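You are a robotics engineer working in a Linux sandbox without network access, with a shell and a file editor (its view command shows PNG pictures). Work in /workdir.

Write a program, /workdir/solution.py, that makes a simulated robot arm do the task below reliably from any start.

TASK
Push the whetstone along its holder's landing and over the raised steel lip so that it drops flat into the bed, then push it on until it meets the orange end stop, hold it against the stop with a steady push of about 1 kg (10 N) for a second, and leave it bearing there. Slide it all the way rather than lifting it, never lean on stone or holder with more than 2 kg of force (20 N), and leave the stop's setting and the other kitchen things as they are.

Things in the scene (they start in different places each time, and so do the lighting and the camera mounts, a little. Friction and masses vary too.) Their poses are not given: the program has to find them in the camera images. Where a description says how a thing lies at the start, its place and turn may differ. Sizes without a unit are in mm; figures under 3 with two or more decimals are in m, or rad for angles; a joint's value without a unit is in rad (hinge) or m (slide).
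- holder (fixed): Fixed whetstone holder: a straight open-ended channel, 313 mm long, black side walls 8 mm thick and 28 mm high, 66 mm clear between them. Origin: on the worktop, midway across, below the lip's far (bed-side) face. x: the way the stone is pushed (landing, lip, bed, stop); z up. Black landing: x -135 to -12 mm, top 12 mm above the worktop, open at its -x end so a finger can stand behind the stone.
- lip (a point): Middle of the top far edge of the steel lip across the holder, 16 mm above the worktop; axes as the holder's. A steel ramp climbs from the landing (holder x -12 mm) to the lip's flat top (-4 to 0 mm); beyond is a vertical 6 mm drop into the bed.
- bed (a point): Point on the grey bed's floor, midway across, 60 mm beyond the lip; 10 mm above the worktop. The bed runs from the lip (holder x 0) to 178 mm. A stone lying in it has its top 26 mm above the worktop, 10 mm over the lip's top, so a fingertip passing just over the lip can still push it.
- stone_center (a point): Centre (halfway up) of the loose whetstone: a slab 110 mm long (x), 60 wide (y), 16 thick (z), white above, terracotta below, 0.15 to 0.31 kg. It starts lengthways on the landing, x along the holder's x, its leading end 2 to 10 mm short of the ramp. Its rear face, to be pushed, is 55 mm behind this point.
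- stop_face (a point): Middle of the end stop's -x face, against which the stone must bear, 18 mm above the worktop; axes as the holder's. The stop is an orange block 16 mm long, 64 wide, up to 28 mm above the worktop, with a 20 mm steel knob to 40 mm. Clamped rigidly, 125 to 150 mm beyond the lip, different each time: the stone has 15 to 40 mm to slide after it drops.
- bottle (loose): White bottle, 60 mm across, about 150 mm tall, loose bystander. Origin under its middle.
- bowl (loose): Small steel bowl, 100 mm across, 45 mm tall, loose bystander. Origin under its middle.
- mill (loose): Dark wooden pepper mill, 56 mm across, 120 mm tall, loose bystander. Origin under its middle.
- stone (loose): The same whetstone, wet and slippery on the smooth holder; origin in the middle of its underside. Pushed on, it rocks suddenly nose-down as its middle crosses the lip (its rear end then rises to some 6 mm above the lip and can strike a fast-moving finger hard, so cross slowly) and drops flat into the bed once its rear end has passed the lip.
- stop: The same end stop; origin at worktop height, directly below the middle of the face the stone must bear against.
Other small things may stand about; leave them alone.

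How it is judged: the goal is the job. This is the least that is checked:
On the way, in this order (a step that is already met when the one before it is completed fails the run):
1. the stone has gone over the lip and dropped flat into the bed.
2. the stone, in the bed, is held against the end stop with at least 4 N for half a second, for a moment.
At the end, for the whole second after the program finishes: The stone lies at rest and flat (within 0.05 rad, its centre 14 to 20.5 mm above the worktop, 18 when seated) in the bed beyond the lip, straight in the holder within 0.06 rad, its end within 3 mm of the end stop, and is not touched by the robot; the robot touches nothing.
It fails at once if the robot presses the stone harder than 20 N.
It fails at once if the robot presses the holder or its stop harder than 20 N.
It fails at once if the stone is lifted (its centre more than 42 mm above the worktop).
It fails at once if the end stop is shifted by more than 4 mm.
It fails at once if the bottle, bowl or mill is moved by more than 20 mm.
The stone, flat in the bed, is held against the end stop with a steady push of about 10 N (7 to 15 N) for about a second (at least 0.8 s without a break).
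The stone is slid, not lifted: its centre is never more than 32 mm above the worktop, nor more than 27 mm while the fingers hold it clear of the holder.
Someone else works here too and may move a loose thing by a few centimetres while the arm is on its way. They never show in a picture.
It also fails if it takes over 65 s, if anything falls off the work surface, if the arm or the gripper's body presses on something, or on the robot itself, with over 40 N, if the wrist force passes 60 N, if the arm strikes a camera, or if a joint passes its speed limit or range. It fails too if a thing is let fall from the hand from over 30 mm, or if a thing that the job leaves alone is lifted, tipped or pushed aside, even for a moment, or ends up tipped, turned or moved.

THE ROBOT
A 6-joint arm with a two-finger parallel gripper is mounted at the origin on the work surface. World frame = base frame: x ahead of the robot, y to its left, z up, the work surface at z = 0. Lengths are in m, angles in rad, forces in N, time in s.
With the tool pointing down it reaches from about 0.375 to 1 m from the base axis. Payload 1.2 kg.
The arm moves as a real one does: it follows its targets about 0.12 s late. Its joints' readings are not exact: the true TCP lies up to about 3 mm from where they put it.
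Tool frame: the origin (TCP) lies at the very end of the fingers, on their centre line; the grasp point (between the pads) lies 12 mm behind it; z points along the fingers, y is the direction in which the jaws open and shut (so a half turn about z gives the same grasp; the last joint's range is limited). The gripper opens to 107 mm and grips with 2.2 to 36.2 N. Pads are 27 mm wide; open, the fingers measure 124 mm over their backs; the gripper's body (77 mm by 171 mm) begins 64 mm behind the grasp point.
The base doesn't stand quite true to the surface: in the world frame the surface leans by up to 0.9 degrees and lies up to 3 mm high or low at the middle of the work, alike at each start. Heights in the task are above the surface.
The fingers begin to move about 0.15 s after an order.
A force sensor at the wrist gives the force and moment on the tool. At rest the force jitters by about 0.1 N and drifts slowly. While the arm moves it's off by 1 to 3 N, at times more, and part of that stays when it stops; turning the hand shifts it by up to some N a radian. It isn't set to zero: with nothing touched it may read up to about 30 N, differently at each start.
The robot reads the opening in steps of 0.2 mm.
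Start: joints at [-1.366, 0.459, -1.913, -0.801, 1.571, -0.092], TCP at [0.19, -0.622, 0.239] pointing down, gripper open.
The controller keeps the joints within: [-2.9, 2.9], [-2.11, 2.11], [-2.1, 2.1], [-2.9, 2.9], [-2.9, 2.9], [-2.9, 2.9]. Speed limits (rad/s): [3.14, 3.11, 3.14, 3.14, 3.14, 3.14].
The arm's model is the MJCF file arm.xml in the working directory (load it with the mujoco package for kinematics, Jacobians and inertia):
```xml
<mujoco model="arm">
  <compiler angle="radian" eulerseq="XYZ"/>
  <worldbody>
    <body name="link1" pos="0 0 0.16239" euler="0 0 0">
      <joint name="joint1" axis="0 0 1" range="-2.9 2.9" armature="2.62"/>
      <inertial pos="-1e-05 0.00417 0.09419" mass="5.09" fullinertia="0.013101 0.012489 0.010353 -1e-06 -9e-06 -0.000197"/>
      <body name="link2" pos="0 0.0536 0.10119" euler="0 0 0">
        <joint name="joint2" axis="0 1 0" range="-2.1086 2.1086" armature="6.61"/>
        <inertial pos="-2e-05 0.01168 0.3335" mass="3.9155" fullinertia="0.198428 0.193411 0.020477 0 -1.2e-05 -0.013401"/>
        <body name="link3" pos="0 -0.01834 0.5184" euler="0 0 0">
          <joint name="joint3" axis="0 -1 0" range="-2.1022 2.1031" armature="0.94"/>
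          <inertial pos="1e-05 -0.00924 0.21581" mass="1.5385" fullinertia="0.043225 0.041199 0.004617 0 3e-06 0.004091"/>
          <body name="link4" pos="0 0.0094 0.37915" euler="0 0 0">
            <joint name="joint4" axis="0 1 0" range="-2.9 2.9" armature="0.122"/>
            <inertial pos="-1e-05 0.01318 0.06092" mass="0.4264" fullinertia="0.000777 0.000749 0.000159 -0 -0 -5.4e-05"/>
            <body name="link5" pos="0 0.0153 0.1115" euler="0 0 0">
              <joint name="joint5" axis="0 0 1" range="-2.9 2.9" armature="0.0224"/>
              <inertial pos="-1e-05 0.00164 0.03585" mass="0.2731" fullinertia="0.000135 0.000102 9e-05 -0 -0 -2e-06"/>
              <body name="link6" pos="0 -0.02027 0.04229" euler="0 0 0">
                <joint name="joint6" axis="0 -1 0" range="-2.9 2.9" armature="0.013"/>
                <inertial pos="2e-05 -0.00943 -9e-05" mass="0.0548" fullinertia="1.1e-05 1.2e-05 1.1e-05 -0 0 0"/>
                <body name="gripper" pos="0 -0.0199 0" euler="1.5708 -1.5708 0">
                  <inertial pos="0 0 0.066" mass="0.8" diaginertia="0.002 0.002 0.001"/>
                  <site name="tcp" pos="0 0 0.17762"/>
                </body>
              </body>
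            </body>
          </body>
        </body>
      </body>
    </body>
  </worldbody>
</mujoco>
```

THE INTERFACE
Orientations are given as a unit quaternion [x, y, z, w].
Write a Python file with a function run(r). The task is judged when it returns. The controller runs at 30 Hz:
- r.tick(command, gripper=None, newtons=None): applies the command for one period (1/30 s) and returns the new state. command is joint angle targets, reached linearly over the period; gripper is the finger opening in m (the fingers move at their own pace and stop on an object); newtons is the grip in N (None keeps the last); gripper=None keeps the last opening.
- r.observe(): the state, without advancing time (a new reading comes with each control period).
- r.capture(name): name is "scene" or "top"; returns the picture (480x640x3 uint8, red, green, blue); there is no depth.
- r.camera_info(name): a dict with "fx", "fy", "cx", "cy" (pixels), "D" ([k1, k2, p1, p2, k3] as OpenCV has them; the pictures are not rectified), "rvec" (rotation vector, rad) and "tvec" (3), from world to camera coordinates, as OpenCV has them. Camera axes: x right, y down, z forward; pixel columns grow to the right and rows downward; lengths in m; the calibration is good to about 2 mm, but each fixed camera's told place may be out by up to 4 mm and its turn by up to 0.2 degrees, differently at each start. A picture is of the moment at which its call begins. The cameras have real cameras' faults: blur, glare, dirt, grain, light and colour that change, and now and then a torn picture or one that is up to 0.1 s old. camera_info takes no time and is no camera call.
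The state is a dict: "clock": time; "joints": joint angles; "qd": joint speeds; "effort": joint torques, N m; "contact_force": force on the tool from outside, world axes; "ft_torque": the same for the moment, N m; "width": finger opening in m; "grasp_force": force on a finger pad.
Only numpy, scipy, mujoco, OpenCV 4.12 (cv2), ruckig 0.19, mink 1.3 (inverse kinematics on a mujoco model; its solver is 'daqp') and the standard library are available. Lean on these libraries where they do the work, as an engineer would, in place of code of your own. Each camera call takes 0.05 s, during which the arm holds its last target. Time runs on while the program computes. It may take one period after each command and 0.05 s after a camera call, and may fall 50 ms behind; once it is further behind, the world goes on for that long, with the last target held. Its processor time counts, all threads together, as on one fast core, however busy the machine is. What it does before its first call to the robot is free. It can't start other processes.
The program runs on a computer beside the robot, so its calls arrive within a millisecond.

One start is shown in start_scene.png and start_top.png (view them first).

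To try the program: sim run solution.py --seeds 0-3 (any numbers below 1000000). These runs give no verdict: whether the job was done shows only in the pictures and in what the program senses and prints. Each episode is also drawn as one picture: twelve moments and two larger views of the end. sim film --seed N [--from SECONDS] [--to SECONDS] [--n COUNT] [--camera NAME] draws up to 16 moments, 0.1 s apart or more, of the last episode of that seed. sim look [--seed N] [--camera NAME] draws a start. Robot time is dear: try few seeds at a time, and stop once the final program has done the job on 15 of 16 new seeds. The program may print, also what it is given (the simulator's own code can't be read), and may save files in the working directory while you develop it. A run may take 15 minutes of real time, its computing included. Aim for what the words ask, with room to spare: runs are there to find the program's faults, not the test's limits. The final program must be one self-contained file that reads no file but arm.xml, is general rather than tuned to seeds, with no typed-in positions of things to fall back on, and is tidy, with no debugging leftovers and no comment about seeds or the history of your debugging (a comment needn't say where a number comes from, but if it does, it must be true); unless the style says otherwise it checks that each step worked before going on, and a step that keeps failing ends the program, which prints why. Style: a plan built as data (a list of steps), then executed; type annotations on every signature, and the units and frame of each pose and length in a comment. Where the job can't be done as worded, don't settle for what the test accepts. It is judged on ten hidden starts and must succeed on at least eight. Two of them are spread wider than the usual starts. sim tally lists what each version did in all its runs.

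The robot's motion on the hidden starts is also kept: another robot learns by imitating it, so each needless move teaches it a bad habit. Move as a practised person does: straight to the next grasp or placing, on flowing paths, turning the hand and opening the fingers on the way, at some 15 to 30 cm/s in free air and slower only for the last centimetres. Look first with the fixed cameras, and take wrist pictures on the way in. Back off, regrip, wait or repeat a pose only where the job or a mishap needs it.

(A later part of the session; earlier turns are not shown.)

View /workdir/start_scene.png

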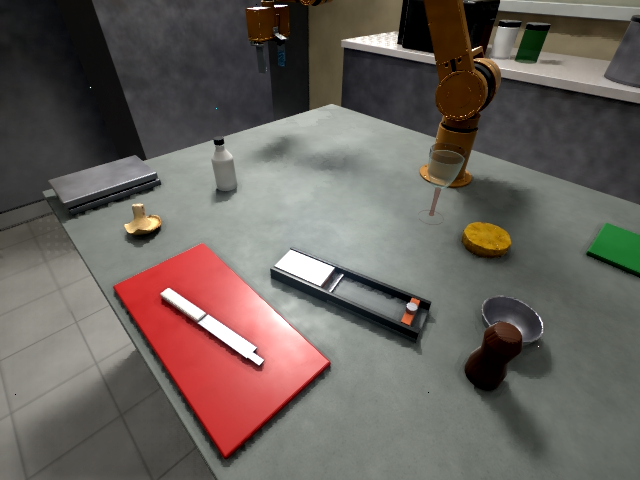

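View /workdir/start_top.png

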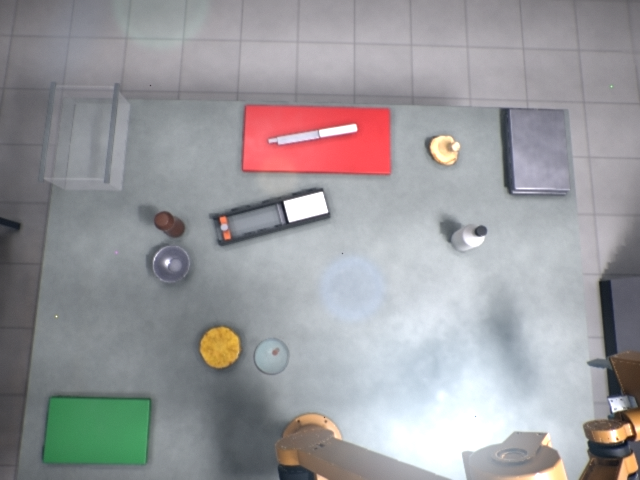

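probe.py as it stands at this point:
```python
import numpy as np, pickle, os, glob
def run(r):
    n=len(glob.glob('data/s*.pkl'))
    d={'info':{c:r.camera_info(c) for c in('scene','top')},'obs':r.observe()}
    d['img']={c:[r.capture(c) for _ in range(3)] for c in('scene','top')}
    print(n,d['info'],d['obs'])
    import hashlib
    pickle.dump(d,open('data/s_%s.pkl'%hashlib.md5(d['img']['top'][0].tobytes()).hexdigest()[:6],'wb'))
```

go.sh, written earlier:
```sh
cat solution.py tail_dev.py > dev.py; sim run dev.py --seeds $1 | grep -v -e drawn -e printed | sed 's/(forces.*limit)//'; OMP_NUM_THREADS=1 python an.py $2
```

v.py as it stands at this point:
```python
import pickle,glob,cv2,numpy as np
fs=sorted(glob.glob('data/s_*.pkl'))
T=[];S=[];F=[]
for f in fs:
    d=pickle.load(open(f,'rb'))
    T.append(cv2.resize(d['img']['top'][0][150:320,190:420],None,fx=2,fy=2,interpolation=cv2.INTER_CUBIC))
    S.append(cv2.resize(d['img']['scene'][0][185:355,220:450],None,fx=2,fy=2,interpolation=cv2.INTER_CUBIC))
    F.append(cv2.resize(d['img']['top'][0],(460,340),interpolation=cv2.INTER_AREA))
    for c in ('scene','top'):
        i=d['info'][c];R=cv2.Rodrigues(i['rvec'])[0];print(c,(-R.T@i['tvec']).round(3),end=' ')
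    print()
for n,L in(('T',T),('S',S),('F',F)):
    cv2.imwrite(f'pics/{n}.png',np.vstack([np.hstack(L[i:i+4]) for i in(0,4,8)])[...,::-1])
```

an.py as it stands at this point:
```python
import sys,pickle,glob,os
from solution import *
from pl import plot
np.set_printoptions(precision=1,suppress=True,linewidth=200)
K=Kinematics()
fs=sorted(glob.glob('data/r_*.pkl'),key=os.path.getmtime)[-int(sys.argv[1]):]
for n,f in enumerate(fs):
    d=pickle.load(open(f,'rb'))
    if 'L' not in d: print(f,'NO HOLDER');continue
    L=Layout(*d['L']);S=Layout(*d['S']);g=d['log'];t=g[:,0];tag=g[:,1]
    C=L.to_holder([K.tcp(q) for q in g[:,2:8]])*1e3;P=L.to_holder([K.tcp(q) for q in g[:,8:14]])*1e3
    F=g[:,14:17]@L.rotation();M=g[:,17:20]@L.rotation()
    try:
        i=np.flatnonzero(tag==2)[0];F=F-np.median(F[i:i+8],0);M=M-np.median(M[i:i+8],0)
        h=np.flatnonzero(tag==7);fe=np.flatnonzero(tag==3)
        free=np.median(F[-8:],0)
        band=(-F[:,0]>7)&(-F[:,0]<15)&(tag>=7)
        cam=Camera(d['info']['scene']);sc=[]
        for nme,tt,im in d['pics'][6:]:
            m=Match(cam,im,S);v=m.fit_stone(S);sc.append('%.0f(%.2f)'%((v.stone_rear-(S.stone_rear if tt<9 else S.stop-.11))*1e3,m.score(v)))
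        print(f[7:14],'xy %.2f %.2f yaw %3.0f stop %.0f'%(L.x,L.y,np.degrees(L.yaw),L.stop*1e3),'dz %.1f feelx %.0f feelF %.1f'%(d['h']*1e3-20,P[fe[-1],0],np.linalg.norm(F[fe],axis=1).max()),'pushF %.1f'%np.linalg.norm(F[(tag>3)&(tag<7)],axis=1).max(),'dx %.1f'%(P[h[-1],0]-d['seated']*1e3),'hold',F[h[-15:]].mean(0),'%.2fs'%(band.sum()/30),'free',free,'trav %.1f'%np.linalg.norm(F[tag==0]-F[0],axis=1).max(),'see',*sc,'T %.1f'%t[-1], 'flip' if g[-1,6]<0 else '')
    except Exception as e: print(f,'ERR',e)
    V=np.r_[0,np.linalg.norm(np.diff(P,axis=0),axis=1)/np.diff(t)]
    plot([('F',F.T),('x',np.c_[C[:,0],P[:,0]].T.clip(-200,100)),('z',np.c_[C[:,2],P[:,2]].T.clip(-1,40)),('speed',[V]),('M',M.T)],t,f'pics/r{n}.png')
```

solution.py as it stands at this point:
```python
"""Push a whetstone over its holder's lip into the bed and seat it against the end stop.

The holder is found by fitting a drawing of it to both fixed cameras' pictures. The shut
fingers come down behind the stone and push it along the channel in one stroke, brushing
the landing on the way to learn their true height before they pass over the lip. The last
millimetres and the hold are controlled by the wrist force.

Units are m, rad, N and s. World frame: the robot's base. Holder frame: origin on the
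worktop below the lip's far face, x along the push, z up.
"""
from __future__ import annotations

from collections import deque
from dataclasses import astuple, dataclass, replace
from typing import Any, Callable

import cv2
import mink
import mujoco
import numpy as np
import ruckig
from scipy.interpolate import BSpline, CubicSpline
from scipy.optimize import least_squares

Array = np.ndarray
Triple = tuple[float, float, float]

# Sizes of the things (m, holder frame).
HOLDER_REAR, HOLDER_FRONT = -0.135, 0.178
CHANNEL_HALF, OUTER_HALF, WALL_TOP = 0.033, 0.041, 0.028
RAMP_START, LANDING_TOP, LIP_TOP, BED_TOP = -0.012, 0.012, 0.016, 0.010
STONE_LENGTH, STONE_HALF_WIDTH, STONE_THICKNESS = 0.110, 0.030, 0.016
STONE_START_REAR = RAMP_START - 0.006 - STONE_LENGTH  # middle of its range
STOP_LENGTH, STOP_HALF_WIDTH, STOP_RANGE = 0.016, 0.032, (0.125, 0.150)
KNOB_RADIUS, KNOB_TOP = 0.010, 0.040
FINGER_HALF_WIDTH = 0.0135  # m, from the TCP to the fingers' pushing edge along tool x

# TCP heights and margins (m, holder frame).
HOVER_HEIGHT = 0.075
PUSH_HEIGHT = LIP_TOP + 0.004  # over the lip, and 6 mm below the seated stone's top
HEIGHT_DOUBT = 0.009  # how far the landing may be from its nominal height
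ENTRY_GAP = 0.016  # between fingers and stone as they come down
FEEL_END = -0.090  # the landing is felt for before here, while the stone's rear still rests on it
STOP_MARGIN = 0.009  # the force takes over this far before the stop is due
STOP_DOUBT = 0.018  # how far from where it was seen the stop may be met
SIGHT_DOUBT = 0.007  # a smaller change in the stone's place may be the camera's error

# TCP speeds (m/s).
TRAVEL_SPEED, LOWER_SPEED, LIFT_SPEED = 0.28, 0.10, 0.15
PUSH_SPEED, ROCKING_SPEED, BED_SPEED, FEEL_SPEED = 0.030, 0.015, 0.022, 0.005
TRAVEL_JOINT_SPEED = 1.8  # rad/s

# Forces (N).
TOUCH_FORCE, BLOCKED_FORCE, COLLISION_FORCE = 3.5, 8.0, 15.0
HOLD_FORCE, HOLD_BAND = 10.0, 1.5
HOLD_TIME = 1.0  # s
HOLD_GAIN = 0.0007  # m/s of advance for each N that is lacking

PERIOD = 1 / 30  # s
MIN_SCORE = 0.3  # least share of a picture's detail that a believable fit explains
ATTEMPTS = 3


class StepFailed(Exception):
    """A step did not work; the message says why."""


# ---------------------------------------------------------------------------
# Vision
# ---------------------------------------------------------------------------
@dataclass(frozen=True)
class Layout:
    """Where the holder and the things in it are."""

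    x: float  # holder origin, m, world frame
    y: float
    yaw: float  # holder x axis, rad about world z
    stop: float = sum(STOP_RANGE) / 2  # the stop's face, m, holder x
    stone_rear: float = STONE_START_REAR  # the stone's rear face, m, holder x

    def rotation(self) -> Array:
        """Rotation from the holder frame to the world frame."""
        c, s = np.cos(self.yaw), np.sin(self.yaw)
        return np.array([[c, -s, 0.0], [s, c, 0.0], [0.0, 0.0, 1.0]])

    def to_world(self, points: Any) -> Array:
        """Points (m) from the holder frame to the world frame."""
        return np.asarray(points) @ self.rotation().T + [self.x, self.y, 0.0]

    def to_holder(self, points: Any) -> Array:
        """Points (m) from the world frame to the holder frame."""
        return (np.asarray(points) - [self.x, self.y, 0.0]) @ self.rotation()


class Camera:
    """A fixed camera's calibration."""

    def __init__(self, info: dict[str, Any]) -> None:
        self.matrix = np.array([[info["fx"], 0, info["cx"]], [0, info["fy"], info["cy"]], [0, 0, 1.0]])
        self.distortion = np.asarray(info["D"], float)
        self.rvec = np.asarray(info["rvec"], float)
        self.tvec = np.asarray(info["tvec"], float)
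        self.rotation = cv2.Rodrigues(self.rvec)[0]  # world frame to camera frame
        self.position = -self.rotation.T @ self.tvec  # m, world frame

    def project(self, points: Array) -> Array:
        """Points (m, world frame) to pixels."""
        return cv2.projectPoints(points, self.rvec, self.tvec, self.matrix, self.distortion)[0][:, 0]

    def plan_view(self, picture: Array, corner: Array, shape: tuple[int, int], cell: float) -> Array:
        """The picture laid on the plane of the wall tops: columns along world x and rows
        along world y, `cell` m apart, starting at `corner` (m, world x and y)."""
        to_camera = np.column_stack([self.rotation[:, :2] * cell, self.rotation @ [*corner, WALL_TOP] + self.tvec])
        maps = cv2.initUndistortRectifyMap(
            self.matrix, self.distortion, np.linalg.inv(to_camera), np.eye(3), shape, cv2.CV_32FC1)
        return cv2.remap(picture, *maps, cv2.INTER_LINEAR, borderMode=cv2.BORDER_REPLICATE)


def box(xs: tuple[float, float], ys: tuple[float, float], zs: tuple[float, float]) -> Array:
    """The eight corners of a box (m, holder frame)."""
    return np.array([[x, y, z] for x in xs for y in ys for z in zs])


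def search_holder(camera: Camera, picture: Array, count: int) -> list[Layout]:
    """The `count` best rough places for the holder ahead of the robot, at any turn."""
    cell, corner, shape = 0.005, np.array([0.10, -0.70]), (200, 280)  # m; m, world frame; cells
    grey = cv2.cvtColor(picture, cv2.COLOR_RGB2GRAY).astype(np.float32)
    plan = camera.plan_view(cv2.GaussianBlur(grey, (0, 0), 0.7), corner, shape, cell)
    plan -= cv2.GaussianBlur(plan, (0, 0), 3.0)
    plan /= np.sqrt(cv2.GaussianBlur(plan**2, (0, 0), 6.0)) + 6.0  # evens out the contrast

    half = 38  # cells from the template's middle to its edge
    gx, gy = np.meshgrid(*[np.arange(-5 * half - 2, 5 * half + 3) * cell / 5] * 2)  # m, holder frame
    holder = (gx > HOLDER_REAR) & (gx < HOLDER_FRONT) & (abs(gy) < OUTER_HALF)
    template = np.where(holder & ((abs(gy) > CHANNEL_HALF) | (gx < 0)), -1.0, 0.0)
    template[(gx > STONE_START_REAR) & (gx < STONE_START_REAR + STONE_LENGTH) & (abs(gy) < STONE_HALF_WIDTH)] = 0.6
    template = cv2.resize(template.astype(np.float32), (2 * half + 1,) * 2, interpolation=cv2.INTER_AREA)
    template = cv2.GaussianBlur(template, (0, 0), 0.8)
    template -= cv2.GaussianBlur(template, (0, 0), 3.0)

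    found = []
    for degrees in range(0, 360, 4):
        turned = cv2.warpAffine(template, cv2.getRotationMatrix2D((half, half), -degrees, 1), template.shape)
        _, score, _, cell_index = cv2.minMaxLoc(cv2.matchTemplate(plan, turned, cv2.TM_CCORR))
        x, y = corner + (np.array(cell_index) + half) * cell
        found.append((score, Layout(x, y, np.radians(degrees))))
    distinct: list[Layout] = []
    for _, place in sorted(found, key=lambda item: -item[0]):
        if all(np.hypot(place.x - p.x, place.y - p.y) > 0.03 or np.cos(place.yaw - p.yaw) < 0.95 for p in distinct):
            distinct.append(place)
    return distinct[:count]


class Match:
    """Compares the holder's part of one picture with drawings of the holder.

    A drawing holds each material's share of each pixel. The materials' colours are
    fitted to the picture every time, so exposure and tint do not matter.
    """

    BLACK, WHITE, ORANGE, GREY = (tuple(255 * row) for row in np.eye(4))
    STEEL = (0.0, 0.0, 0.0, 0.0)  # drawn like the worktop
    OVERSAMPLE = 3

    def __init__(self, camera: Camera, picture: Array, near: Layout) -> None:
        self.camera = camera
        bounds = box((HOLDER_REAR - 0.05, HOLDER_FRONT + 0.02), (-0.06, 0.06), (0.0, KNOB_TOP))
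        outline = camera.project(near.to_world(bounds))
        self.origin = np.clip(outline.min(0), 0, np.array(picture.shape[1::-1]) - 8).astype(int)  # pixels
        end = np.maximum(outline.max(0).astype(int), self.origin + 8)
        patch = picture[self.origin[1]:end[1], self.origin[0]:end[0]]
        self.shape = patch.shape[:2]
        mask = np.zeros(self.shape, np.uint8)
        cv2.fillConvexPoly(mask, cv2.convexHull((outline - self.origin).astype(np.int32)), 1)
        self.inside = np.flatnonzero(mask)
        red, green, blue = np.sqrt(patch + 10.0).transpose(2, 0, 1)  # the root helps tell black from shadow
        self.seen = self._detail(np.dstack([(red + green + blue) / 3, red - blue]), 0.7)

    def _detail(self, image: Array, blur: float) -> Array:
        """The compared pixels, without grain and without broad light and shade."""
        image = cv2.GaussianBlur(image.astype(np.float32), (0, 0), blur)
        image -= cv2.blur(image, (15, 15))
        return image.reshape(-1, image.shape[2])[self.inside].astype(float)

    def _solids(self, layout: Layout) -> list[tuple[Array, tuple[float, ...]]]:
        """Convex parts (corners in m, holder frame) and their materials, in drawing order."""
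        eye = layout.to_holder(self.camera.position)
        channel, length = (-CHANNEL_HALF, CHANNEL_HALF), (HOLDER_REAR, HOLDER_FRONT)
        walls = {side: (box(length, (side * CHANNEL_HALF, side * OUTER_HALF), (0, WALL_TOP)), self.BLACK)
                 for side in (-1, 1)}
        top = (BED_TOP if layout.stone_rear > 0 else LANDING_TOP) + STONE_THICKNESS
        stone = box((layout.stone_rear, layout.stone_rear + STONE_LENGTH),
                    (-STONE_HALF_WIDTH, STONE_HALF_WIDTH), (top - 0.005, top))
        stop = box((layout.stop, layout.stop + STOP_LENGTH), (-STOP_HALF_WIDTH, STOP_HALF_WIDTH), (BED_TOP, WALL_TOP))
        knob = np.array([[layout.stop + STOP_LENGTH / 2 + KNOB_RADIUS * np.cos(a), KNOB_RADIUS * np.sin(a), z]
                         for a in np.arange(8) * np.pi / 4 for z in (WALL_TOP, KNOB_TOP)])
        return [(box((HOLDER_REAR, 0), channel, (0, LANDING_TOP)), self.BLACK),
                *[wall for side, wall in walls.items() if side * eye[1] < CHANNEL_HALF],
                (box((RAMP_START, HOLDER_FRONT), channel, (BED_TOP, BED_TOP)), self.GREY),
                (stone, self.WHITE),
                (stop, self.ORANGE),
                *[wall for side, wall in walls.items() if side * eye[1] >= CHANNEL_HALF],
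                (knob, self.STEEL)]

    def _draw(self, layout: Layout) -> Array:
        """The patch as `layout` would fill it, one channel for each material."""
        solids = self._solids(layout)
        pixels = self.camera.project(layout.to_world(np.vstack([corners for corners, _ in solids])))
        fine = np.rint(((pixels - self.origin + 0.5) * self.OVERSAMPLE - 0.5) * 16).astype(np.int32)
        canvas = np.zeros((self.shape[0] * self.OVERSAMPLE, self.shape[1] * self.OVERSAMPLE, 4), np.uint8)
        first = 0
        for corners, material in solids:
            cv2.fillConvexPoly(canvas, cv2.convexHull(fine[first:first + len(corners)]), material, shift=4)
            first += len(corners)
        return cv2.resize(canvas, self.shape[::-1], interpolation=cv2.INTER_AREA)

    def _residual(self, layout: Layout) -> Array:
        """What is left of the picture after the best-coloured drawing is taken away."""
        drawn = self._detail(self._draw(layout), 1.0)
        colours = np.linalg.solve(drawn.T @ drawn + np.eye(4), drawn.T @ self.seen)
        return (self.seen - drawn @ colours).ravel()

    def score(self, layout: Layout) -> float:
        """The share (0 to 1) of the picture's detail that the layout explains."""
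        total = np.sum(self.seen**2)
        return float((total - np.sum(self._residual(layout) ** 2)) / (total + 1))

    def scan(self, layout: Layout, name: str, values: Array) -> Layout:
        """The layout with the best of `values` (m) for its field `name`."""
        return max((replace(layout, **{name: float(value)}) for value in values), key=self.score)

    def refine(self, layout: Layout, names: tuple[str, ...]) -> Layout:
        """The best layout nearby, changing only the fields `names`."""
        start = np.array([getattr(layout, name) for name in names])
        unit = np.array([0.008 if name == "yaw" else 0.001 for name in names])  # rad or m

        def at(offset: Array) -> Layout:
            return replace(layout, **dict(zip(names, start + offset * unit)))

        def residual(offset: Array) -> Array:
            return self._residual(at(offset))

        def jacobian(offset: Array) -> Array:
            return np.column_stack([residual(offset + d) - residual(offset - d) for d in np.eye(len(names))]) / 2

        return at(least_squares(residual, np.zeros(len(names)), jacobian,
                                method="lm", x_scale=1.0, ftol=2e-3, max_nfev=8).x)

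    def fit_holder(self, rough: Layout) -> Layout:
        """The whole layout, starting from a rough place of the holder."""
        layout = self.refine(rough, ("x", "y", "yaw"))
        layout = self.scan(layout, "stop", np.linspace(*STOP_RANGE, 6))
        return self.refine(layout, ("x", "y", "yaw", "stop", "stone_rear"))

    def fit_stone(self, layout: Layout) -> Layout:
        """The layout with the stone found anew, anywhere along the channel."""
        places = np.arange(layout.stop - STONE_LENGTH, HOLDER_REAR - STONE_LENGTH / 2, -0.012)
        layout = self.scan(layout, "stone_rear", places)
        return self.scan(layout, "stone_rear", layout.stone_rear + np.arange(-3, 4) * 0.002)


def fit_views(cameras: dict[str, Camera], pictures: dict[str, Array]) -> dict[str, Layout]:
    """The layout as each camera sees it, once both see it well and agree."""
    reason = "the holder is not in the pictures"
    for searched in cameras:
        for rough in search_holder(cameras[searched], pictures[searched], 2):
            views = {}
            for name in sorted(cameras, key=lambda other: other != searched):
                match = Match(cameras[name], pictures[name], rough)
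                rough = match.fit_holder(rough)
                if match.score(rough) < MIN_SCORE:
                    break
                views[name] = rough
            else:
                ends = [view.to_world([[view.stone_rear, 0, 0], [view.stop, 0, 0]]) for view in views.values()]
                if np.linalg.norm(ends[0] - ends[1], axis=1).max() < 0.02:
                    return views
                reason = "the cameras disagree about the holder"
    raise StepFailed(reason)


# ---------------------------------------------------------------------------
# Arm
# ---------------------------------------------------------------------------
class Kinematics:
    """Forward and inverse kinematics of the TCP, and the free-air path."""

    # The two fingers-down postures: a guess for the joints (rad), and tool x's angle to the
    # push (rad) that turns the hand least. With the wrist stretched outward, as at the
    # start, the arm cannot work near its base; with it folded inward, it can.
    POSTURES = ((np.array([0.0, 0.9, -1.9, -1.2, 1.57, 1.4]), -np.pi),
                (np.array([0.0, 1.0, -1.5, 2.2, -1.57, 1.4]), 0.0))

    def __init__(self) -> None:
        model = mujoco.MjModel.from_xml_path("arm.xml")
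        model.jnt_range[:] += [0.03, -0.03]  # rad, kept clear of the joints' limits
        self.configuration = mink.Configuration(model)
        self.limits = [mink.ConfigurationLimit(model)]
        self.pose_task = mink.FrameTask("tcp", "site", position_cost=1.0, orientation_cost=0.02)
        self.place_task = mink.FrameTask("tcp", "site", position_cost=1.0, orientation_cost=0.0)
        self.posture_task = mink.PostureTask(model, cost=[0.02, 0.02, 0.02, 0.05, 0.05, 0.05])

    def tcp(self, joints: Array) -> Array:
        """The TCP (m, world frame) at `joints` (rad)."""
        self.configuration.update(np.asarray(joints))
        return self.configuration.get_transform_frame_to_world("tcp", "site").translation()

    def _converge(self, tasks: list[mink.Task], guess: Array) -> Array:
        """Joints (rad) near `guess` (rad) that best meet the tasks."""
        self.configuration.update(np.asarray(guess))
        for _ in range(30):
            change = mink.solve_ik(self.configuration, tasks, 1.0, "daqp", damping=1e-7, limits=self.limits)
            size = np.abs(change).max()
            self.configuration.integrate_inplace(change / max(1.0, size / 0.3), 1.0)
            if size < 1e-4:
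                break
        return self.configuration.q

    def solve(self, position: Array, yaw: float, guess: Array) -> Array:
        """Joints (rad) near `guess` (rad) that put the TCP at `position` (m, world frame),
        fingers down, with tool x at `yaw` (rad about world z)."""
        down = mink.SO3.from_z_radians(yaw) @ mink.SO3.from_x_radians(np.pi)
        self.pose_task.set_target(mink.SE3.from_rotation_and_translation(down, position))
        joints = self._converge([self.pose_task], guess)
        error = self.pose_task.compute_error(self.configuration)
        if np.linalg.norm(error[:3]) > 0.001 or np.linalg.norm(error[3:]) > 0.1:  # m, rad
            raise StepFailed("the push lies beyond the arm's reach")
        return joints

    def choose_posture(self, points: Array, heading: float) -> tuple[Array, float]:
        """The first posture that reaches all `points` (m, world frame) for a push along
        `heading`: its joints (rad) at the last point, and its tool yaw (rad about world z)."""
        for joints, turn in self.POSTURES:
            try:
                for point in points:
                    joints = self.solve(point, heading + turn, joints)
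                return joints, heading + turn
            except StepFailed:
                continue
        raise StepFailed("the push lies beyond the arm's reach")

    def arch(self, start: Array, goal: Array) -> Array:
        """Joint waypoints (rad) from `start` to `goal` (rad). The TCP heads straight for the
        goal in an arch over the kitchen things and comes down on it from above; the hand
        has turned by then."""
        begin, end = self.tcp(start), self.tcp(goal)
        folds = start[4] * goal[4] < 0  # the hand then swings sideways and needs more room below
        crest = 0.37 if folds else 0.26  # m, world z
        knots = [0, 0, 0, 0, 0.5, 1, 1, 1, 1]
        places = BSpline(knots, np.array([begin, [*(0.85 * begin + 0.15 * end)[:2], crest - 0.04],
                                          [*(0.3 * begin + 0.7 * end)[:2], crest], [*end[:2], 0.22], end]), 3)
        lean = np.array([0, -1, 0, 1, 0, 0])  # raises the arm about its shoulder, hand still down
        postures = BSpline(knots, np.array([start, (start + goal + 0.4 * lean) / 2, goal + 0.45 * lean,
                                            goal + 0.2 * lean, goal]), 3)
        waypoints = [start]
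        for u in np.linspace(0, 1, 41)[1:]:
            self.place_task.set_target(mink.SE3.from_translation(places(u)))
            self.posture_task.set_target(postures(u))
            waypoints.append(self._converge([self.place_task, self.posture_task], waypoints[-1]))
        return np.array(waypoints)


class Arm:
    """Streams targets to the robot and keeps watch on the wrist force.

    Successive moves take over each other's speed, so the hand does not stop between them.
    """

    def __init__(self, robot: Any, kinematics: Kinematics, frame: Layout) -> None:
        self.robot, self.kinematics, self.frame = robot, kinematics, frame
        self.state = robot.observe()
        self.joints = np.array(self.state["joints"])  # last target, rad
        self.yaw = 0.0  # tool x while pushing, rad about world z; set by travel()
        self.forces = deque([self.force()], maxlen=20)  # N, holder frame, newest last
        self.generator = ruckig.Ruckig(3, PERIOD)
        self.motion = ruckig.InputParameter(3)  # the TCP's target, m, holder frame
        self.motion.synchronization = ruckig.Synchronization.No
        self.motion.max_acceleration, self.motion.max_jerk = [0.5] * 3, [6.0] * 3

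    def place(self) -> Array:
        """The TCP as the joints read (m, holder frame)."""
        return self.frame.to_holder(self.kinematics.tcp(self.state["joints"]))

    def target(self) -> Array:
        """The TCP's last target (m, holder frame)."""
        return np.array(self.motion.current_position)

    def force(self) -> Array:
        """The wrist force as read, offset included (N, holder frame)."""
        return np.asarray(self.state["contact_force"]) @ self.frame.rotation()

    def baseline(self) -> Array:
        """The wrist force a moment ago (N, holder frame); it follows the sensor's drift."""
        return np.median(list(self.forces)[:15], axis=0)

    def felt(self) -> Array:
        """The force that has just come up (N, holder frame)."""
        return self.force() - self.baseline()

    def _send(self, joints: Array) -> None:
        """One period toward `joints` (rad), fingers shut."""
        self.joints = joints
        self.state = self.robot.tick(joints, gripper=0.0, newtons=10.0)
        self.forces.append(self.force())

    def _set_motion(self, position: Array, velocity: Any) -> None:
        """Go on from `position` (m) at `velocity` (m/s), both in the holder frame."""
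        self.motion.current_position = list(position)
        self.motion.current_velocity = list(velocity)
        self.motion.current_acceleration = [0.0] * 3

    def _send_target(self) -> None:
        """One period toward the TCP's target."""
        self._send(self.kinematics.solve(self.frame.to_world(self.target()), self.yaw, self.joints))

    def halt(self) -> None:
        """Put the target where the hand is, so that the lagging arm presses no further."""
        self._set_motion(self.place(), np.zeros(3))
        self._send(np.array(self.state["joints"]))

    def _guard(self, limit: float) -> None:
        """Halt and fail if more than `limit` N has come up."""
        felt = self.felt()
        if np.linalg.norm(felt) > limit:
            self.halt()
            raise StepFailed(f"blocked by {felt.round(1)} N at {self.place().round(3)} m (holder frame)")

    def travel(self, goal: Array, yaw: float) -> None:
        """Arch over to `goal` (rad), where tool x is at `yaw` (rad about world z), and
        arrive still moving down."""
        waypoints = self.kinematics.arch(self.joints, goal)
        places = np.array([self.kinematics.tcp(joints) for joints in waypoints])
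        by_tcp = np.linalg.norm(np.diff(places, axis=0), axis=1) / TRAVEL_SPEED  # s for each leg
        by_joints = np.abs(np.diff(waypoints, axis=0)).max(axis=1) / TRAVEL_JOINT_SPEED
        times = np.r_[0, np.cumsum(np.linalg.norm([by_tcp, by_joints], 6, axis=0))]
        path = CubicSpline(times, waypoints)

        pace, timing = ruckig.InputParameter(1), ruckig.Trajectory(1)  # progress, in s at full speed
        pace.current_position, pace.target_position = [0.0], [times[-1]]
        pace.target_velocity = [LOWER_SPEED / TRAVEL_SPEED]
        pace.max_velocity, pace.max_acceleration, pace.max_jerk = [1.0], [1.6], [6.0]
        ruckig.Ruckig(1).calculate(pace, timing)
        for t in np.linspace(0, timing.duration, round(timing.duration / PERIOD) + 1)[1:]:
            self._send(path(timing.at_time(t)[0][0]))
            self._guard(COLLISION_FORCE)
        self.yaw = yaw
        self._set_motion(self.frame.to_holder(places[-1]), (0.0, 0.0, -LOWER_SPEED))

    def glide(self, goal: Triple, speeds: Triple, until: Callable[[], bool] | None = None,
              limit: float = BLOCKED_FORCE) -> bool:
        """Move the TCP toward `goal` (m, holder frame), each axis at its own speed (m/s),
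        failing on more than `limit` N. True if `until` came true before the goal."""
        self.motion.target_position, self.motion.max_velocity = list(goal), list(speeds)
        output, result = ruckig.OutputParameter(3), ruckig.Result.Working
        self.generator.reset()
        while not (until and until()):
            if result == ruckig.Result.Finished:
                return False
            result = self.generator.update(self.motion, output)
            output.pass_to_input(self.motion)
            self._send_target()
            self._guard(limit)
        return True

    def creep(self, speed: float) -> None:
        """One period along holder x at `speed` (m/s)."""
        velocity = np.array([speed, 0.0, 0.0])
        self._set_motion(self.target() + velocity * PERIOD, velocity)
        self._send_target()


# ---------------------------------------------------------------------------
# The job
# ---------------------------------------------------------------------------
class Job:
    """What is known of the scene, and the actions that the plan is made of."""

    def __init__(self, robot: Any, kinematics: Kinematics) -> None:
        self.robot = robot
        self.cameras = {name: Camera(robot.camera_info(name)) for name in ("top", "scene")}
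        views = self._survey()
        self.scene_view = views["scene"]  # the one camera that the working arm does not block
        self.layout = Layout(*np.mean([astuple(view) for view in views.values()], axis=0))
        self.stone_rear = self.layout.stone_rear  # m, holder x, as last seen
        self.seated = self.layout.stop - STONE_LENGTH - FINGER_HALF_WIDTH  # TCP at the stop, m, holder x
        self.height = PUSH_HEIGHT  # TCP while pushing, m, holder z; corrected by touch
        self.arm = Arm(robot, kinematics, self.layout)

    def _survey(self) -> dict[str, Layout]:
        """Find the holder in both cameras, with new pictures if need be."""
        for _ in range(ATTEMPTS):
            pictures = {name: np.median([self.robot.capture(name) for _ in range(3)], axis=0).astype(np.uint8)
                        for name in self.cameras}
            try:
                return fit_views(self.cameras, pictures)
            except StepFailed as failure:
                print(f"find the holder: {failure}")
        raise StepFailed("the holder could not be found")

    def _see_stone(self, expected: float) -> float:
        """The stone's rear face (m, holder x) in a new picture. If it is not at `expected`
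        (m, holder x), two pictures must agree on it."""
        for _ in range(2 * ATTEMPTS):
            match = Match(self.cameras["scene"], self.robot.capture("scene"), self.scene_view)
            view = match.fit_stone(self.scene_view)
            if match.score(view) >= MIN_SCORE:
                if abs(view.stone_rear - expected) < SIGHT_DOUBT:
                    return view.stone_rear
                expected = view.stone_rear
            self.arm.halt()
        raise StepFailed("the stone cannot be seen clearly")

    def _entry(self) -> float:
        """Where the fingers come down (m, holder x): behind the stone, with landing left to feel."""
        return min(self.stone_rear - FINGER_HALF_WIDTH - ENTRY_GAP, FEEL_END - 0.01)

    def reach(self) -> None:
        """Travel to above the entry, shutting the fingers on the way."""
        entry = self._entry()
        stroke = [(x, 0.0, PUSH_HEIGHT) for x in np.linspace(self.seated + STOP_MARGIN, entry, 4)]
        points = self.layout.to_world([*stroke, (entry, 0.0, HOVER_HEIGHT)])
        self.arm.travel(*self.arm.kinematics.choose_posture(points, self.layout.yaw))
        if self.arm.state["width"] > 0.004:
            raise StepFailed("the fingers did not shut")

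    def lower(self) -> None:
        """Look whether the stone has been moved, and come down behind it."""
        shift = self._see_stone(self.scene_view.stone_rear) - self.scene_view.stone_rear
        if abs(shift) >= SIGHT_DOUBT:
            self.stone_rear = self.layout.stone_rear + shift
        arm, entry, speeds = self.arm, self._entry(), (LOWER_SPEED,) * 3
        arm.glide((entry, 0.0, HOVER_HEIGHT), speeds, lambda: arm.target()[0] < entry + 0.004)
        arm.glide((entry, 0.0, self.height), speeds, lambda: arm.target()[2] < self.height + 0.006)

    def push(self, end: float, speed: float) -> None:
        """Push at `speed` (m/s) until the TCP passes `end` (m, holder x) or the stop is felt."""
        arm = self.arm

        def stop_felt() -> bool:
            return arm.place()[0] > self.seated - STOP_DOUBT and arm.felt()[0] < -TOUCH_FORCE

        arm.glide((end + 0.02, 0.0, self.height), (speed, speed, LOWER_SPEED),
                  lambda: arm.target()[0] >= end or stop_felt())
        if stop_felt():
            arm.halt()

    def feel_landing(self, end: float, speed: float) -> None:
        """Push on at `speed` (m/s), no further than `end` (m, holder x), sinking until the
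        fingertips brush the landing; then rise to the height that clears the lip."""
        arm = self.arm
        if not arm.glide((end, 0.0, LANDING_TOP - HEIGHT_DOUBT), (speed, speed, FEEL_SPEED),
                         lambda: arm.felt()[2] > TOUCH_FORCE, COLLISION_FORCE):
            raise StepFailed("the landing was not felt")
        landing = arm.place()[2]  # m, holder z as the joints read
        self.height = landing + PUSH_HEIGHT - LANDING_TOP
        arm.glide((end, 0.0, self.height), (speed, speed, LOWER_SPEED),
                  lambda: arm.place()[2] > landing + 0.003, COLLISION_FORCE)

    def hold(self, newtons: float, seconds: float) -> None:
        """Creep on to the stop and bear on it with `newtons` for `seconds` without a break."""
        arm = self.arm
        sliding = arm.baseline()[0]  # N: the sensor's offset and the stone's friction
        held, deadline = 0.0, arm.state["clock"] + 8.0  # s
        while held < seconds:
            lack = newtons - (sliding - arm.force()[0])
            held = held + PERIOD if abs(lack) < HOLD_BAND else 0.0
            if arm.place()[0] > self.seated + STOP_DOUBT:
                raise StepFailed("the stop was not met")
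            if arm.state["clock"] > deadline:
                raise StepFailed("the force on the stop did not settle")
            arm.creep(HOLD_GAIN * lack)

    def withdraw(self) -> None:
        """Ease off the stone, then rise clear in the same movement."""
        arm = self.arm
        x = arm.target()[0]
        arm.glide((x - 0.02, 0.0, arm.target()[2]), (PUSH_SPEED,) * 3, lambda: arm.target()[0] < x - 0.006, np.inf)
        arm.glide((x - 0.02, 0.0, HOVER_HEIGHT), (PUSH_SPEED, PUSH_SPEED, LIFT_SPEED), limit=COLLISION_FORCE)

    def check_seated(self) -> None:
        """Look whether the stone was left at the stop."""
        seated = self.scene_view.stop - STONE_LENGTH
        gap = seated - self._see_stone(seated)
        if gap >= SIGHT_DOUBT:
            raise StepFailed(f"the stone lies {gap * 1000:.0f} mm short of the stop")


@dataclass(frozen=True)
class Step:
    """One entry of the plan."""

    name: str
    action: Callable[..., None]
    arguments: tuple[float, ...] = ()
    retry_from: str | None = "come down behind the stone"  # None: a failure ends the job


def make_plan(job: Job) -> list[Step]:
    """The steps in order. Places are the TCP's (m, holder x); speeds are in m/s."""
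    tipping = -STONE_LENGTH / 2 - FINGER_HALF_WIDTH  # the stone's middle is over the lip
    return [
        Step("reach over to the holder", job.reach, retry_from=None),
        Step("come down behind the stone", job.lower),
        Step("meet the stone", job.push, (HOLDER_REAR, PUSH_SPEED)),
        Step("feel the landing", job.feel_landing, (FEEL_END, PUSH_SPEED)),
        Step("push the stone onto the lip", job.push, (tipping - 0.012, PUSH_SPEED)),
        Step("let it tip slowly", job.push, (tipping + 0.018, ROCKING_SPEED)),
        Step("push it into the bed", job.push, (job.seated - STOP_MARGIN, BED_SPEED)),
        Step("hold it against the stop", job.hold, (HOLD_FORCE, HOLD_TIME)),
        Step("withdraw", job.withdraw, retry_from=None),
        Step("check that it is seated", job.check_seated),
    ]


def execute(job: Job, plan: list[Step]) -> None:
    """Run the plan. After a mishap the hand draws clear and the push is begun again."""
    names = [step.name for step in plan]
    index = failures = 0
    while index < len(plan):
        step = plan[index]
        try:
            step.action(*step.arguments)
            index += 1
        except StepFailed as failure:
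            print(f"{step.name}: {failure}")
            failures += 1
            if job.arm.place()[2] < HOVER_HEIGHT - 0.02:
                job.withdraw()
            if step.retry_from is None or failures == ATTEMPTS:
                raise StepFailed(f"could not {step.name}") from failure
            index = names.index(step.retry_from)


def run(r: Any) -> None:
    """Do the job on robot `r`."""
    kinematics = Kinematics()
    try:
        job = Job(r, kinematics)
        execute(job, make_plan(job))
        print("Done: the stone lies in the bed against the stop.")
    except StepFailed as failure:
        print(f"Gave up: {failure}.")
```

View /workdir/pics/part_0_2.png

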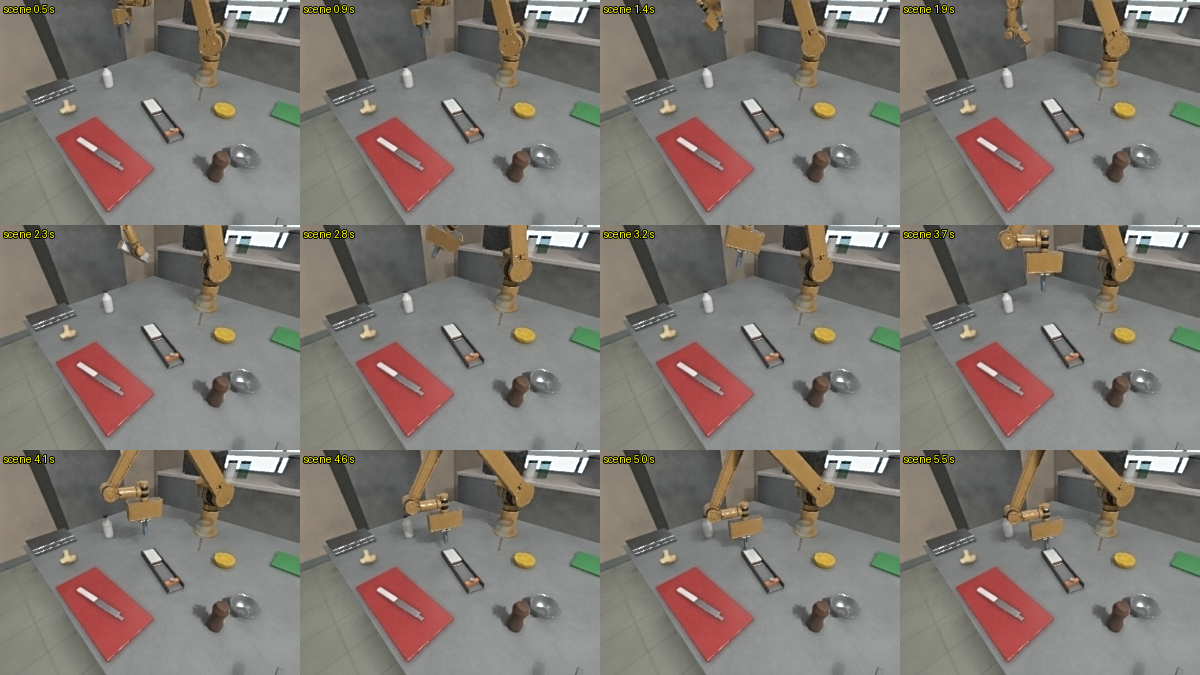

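```bash
cd /workdir; python - <<'E'
s=open('solution.py').read()
def rep(a,b):
    global s
    assert s.count(a)==1,a
    s=s.replace(a,b)
rep("HOVER_HEIGHT = 0.075\n","HOVER_HEIGHT = 0.075\nENTRY_HEIGHT = LANDING_TOP + 0.006  # until the landing has been felt\n")
rep("FEEL_END = -0.090  # the landing is felt for before here, while the stone's rear still rests on it\n",
    "FEEL_START, FEEL_END = -0.122, -0.083  # x: the stone's nose is up the ramp, its rear still on the landing\n")
rep("PUSH_SPEED, ROCKING_SPEED, BED_SPEED, FEEL_SPEED = 0.030, 0.015, 0.022, 0.005","ENTRY_SPEED, PUSH_SPEED, TIPPING_SPEED, SINK_SPEED, CREEP_SPEED = 0.030, 0.022, 0.015, 0.005, 0.007")
rep("= 3.5, 8.0, 15.0","= 4.0, 8.0, 15.0")
rep("10.0, 1.5\n","10.0, 2.0\n")
rep("0.0007","0.0009")
rep("arm.creep(HOLD_GAIN * lack)","arm.creep(min(HOLD_GAIN * lack, CREEP_SPEED))")
rep("self.height = PUSH_HEIGHT  # TCP while pushing, m, holder z; corrected by touch","self.height = ENTRY_HEIGHT  # TCP while pushing, m, holder z; corrected by touch")
rep("FEEL_END - 0.01)","FEEL_START)")
rep("speed, FEEL_SPEED)","speed, SINK_SPEED)")
rep("(PUSH_SPEED,) * 3","(ENTRY_SPEED,) * 3")
rep("(PUSH_SPEED, PUSH_SPEED, LIFT_SPEED)","(ENTRY_SPEED, ENTRY_SPEED, LIFT_SPEED)")
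a=s.index('        Step("meet the stone"');b=s.index('        Step("hold it against')
s=s[:a]+'''        Step("push its nose up the ramp", job.push, (FEEL_START, ENTRY_SPEED)),
        Step("feel the landing", job.feel_landing, (FEEL_END, PUSH_SPEED)),
        Step("tip it slowly over the lip", job.push, (tipping + 0.018, TIPPING_SPEED)),
        Step("push it into the bed", job.push, (job.seated - STOP_MARGIN, PUSH_SPEED)),
'''+s[b:]
open('solution.py','w').write(s)
a=open('an.py').read().replace('tag==7','tag==6').replace('tag>=7','tag>=6').replace('tag<7','tag<6').replace("(tag>3)&","((tag>3)|(tag==2))&")
open('an.py','w').write(a)
E
bash go.sh 4-9 6
```

```bash
cd /workdir; sed -i '/print(n/d' probe.py; sim run probe.py --seeds 100-139 | tail -1; cat > t2.py <<'E'
import pickle,glob,time
from solution import *
import solution
np.set_printoptions(suppress=True,linewidth=200,precision=1);cv2.setNumThreads(1)
K=Kinematics()
for f in sorted(glob.glob('data/s_*.pkl')):
    d=pickle.load(open(f,'rb'));cams={c:Camera(d['info'][c]) for c in('top','scene')}
    ims={c:np.median(d['img'][c],axis=0).astype(np.uint8) for c in cams}
    t=time.process_time()
    try:v=fit_views(cams,ims)
    except StepFailed as e:print(f,'FAIL',e);continue
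    t=time.process_time()-t
    L=Layout(*np.mean([astuple(x) for x in v.values()],0))
    e=[L.to_holder(x.to_world([[x.stone_rear,0,0],[x.stop,0,0]])) for x in v.values()]
    single=[]
    for im in d['img']['scene']:
        t1=time.process_time();m=Match(cams['scene'],im,v['scene']);w=m.fit_stone(v['scene']);sc=m.score(w);t1=time.process_time()-t1;single.append('%.0f(%.2f)'%((w.stone_rear-v['scene'].stone_rear)*1e3,sc))
    print(f[7:13],'%.2fs %.3fs'%(t,t1),'%.3f %.3f %4.0f stop %.0f rear %.0f'%(L.x,L.y,np.degrees(L.yaw),L.stop*1e3,L.stone_rear*1e3),[round(Match(cams[c],ims[c],v[c]).score(v[c]),2) for c in v],((e[0]-e[1])[:,:2]*1e3).ravel(),*single,list(v)[0])
E
OMP_NUM_THREADS=1 python t2.py
```

```text
seed 4: ran (19.01 s, 0.24 s of it while the program computed)
  peaks : {'wrist_N': 10.33, 'joint_speed': 0.56}
    Done: the stone lies in the bed against the stop.
    data/r_1127542.pkl [0.54, 4.58, 5.16, 6.42, 8.16, 10.43, 13.43, 16.59, 17.66]
seed 5: ran (17.93 s, 0.33 s of it while the program computed)
  peaks : {'wrist_N': 10.55, 'joint_speed': 0.56}
    Done: the stone lies in the bed against the stop.
    data/r_1121840.pkl [0.63, 4.6, 5.18, 6.38, 8.05, 10.42, 12.72, 15.52, 16.58]
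seed 6: ran (18.27 s, 0.23 s of it while the program computed)
  peaks : {'wrist_N': 10.94, 'joint_speed': 0.57}
    Done: the stone lies in the bed against the stop.
    data/r_1124897.pkl [0.53, 4.3, 4.88, 6.02, 7.52, 10.12, 12.92, 15.85, 16.92]
seed 7: ran (18.87 s, 0.31 s of it while the program computed)
  peaks : {'wrist_N': 10.62, 'joint_speed': 0.56}
    Done: the stone lies in the bed against the stop.
    data/r_1107358.pkl [0.61, 4.67, 5.26, 6.56, 8.29, 10.53, 13.53, 16.46, 17.52]
seed 8: ran (17.8 s, 0.23 s of it while the program computed)
  peaks : {'wrist_N': 10.74, 'joint_speed': 0.57}
    Done: the stone lies in the bed against the stop.
    data/r_1127867.pkl [0.53, 4.47, 5.05, 6.25, 7.88, 10.25, 12.28, 15.38, 16.45]
seed 9: ran (17.14 s, 0.24 s of it while the program computed)
  peaks : {'wrist_N': 10.97, 'joint_speed': 0.26}
    Done: the stone lies in the bed against the stop.
    data/r_1127155.pkl [0.54, 3.88, 4.46, 5.59, 7.46, 9.69, 11.76, 14.72, 15.79]
6 run
1124897 xy 0.44 0.06 yaw  82 stop 143 dz 1.0 feelx -91 feelF 8.8 pushF 1.7 dx 1.1 hold [-10.5  -1.8   1. ] 1.40s free [ 0.1 -0.1  0.7] trav 3.3 see -0(0.59) -2(0.57) T 16.9 flip
1121840 xy 0.49 0.13 yaw  78 stop 132 dz 0.5 feelx -88 feelF 9.1 pushF 2.5 dx 0.3 hold [-10.6  -0.    0.6] 1.40s free [-0.1 -0.   1.1] trav 3.0 see 1(0.63) 0(0.61) T 16.6 flip
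1127542 xy 0.57 0.11 yaw  67 stop 148 dz 0.2 feelx -86 feelF 8.5 pushF 2.2 dx 2.5 hold [-10.5   0.2   0.9] 1.43s free [ 0.2 -0.2  0.6] trav 3.4 see -1(0.48) 0(0.36) T 17.7 flip
1107358 xy 0.53 0.15 yaw  76 stop 147 dz 0.2 feelx -86 feelF 9.2 pushF 1.8 dx 1.2 hold [-10.4   2.2   1. ] 1.43s free [-0.3 -0.2  1. ] trav 4.0 see -1(0.78) 0(0.69) T 17.5 flip
1127155 xy 0.62 -0.02 yaw 104 stop 127 dz 0.1 feelx -83 feelF 9.3 pushF 2.9 dx 0.1 hold [-11.   -1.5  -1.7] 1.63s free [0.1 0.4 0.9] trav 2.0 see -0(0.75) 0(0.72) T 15.8 
1127867 xy 0.50 0.04 yaw 104 stop 126 dz 0.6 feelx -88 feelF 8.4 pushF 2.2 dx 2.0 hold [-10.5  -0.1   0.5] 1.40s free [ 0.2 -0.1  0.5] trav 3.4 see 0(0.58) 0(0.43) T 16.4 flip
```

```text
40 run
067c11 0.22s 0.031s 0.593 0.110   83 stop 138 rear -130 [0.55, 0.7] [-0.1 -6.8  1.   3.4] -1(0.69) -1(0.70) -1(0.70) top
08479b 0.18s 0.021s 0.621 -0.086   88 stop 134 rear -122 [0.87, 0.81] [-3.  -1.5  0.   0.7] 1(0.81) -1(0.83) -1(0.80) top
08b5c3 0.20s 0.020s 0.521 -0.017   72 stop 137 rear -127 [0.72, 0.7] [-2.4 -2.1 -1.6 -1.8] -0(0.70) -0(0.70) -0(0.70) top
08da1f 0.22s 0.020s 0.496 0.046   65 stop 136 rear -130 [0.69, 0.82] [5.1 1.9 7.6 5.2] 0(0.82) 0(0.82) 0(0.82) top
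0a9725 0.25s 0.027s 0.610 0.041  109 stop 146 rear -128 [0.77, 0.53] [ 7.6 -0.2  8.9  9.2] -0(0.52) -0(0.52) -0(0.52) top
0c0596 0.18s 0.019s 0.508 0.018   69 stop 135 rear -124 [0.83, 0.77] [-5.2 -5.5  0.3 -3. ] -0(0.77) -0(0.77) -0(0.77) top
1262ff 0.23s 0.027s 0.475 0.159  115 stop 138 rear -132 [0.52, 0.72] [-6.3 -0.7 -6.3  8.4] 0(0.72) 0(0.72) 0(0.71) top
14fa1c 0.18s 0.022s 0.593 -0.088   97 stop 148 rear -130 [0.8, 0.64] [-0.5 -4.4 -1.6  1.7] 1(0.64) 1(0.64) 1(0.64) top
19aef8 0.29s 0.034s 0.532 0.154   76 stop 147 rear -128 [0.63, 0.78] [-1.4 -1.3  0.4  5.6] -1(0.78) -1(0.78) -1(0.78) top
1d632a 0.20s 0.025s 0.630 0.031  102 stop 135 rear -129 [0.84, 0.55] [-5.  -8.7 -5.4 -4.2] 0(0.55) 0(0.54) 0(0.56) top
1e1829 0.18s 0.016s 0.553 -0.169  101 stop 146 rear -128 [0.7, 0.85] [-6.   0.8 -5.6  5.3] -0(0.85) -0(0.85) -0(0.86) top
1f1c48 0.17s 0.020s 0.452 0.008   83 stop 129 rear -129 [0.66, 0.68] [ 5.6 -1.   5.2  3.2] 1(0.68) 1(0.68) 1(0.67) top
1f8578 0.21s 0.024s 0.616 -0.015  104 stop 126 rear -125 [0.79, 0.74] [-5.8 -6.  -2.4 -3.2] -1(0.74) -1(0.74) -1(0.74) top
21f57f 0.16s 0.015s 0.441 -0.167   85 stop 144 rear -124 [0.84, 0.88] [ 2.3 -6.5  5.2 -4. ] 0(0.88) 0(0.88) 0(0.88) top
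23109a 0.20s 0.023s 0.585 0.019  104 stop 129 rear -131 [0.85, 0.78] [-4.5 -2.1 -3.2  2.6] -1(0.78) -1(0.78) -1(0.77) top
2372be 0.16s 0.015s 0.447 -0.149   97 stop 125 rear -130 [0.65, 0.81] [ 6.  -4.   5.6  3. ] -1(0.81) -1(0.81) -1(0.81) top
266889 0.22s 0.027s 0.569 0.110   67 stop 147 rear -129 [0.79, 0.49] [ 1.9 -0.6 -0.5  1.8] 1(0.48) -1(0.49) 1(0.48) top
2eb900 0.24s 0.021s 0.465 0.140  113 stop 138 rear -124 [0.75, 0.83] [-0.4  0.2  1.8  4.4] 1(0.83) 1(0.80) 1(0.82) top
329988 0.21s 0.029s 0.605 0.118  110 stop 151 rear -124 [0.71, 0.81] [-1.7 -3.6  1.4  2.3] -0(0.81) -0(0.81) -0(0.81) top
3d6e68 0.19s 0.028s 0.578 0.100   75 stop 140 rear -124 [0.72, 0.56] [-1.7 -0.9  4.1  1. ] 1(0.56) 1(0.56) 1(0.56) top
3e8218 0.22s 0.027s 0.582 0.065   71 stop 142 rear -133 [0.84, 0.47] [-4.   4.6 -5.4  9.4] 1(0.47) 1(0.48) 1(0.47) top
46c69b 0.20s 0.022s 0.491 0.029   95 stop 144 rear -131 [0.63, 0.8] [-3.7 -0.4 -1.1  5.2] -1(0.80) -1(0.80) -1(0.80) top
data/s_4dcfa0.pkl FAIL the holder is not in the pictures
4eeabc 0.23s 0.026s 0.552 0.081   73 stop 137 rear -129 [0.86, 0.63] [ 0.1 -0.4  3.8  3.3] -0(0.63) -0(0.63) -0(0.63) top
5232ec 0.20s 0.016s 0.457 -0.009  113 stop 128 rear -124 [0.66, 0.79] [-2.9 -4.  -1.4  0.2] -0(0.79) -0(0.79) -0(0.79) top
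5c3599 0.27s 0.028s 0.494 0.133   78 stop 132 rear -126 [0.73, 0.67] [-1.  -0.1  2.8  1.7] 1(0.65) 1(0.65) -1(0.66) top
748cc7 0.19s 0.027s 0.498 0.097   94 stop 142 rear -124 [0.83, 0.79] [-4.   0.8  2.   3.8] -0(0.78) -0(0.79) -0(0.79) top
7651ce 0.22s 0.021s 0.579 0.011   64 stop 141 rear -124 [0.76, 0.6] [ 7.7 -7.3 10.1 -6. ] 0(0.58) 0(0.59) 0(0.59) top
7f8a64 0.20s 0.027s 0.483 0.141   81 stop 139 rear -128 [0.86, 0.65] [-7.5 -1.4 -8.7  1.7] 1(0.65) 1(0.65) 1(0.64) top
8a70fb 0.20s 0.017s 0.461 -0.046  108 stop 143 rear -124 [0.56, 0.76] [ 7.7 -6.1 11.7 -2.2] 1(0.76) 1(0.76) 1(0.76) top
8b5184 0.20s 0.023s 0.614 -0.023   94 stop 147 rear -133 [0.8, 0.5] [0.3 4.  1.2 8.9] -1(0.50) -1(0.50) -1(0.50) top
99de46 0.22s 0.022s 0.443 0.064   82 stop 143 rear -124 [0.65, 0.61] [-0.5  1.3  0.6  5.1] 1(0.60) 1(0.61) 1(0.60) top
9a4b42 0.20s 0.022s 0.539 -0.005   74 stop 146 rear -131 [0.52, 0.83] [ 5.4 -5.6  7.3  3.7] -0(0.83) -0(0.83) -0(0.83) top
a1ef3e 0.22s 0.022s 0.446 0.023   75 stop 150 rear -122 [0.67, 0.83] [-8.9  3.9 -2.4 10.3] 0(0.83) 0(0.84) 0(0.83) top
a27cb7 0.19s 0.017s 0.567 -0.105  112 stop 130 rear -133 [0.69, 0.8] [ 2.9 -5.6  2.1 -1. ] 1(0.80) 1(0.80) 1(0.80) top
a62540 0.19s 0.019s 0.536 -0.018   66 stop 145 rear -123 [0.7, 0.62] [-0.5 -5.1 -1.  -3.8] -1(0.62) -1(0.62) -1(0.61) top
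aab279 0.19s 0.016s 0.591 -0.103   69 stop 147 rear -125 [0.63, 0.72] [ 1.8 -6.5  2.1 -1.9] -0(0.72) -0(0.72) -0(0.72) top
ad1876 0.41s 0.020s 0.490 0.045   65 stop 148 rear -134 [0.64, 0.43] [3.8 0.6 0.8 7.6] 1(0.43) 1(0.43) 1(0.43) top
adcfe6 0.17s 0.017s 0.567 -0.110   83 stop 130 rear -126 [0.71, 0.7] [ 5.6 -2.2  5.4 -2.6] -0(0.70) -0(0.70) -0(0.70) top
b56814 0.20s 0.024s 0.576 0.004   94 stop 131 rear -126 [0.71, 0.77] [-8.5  2.6 -6.   7.7] 0(0.77) 0(0.77) 0(0.77) top
bc570c 0.20s 0.018s 0.432 0.035  107 stop 130 rear -133 [0.73, 0.77] [ 7.4 -2.5  7.2  2.9] -1(0.77) -1(0.77) -1(0.77) top
bfcdc3 0.18s 0.018s 0.568 -0.093  102 stop 128 rear -128 [0.77, 0.75] [-5.3  3.5 -4.1  4.9] -0(0.75) -0(0.75) -0(0.74) top
c1158e 0.19s 0.020s 0.497 0.043  104 stop 127 rear -126 [0.79, 0.6] [-1.5  5.   1.1  7.3] 1(0.60) 1(0.60) 1(0.60) top
d05730 0.14s 0.015s 0.445 -0.141   97 stop 127 rear -128 [0.71, 0.61] [-2.6 -1.3  1.1  3.2] -1(0.61) -1(0.61) -1(0.61) top
d1db5f 0.25s 0.027s 0.597 0.040   91 stop 134 rear -128 [0.61, 0.81] [ 10.4 -10.4  -2.8  -1.6] -1(0.81) 1(0.80) -1(0.81) top
f23150 0.19s 0.021s 0.565 -0.062   85 stop 137 rear -134 [0.84, 0.59] [-1.9 -2.9 -3.2  2.2] -1(0.57) -1(0.56) -1(0.56) top
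f2dcc3 0.17s 0.018s 0.532 -0.047   94 stop 125 rear -130 [0.77, 0.67] [ 2.1 -7.6  2.2 -6.9] -1(0.67) -1(0.67) -1(0.67) top
f4873e 0.19s 0.021s 0.572 -0.052   86 stop 141 rear -125 [0.79, 0.57] [10.5 -2.4  9.9 -0.2] 1(0.57) 1(0.57) 1(0.57) top
f632fe 0.18s 0.022s 0.545 0.015  113 stop 139 rear -128 [0.7, 0.77] [5.4 2.5 8.4 6.4] -1(0.77) 1(0.77) 1(0.77) top
f6bc4d 0.18s 0.016s 0.414 -0.078   80 stop 147 rear -130 [0.66, 0.79] [ 7.6 -4.8  9.5  0.4] 0(0.79) 0(0.79) 0(0.79) top
fa8c5b 0.20s 0.018s 0.570 -0.076  115 stop 146 rear -130 [0.83, 0.89] [-4.7  2.9 -3.9  5.4] -1(0.89) -1(0.89) -1(0.89) top
fafa85 0.18s 0.019s 0.485 0.019   70 stop 141 rear -132 [0.9, 0.75] [2.7 2.  1.6 5.4] 1(0.75) 1(0.75) 1(0.75) top
```

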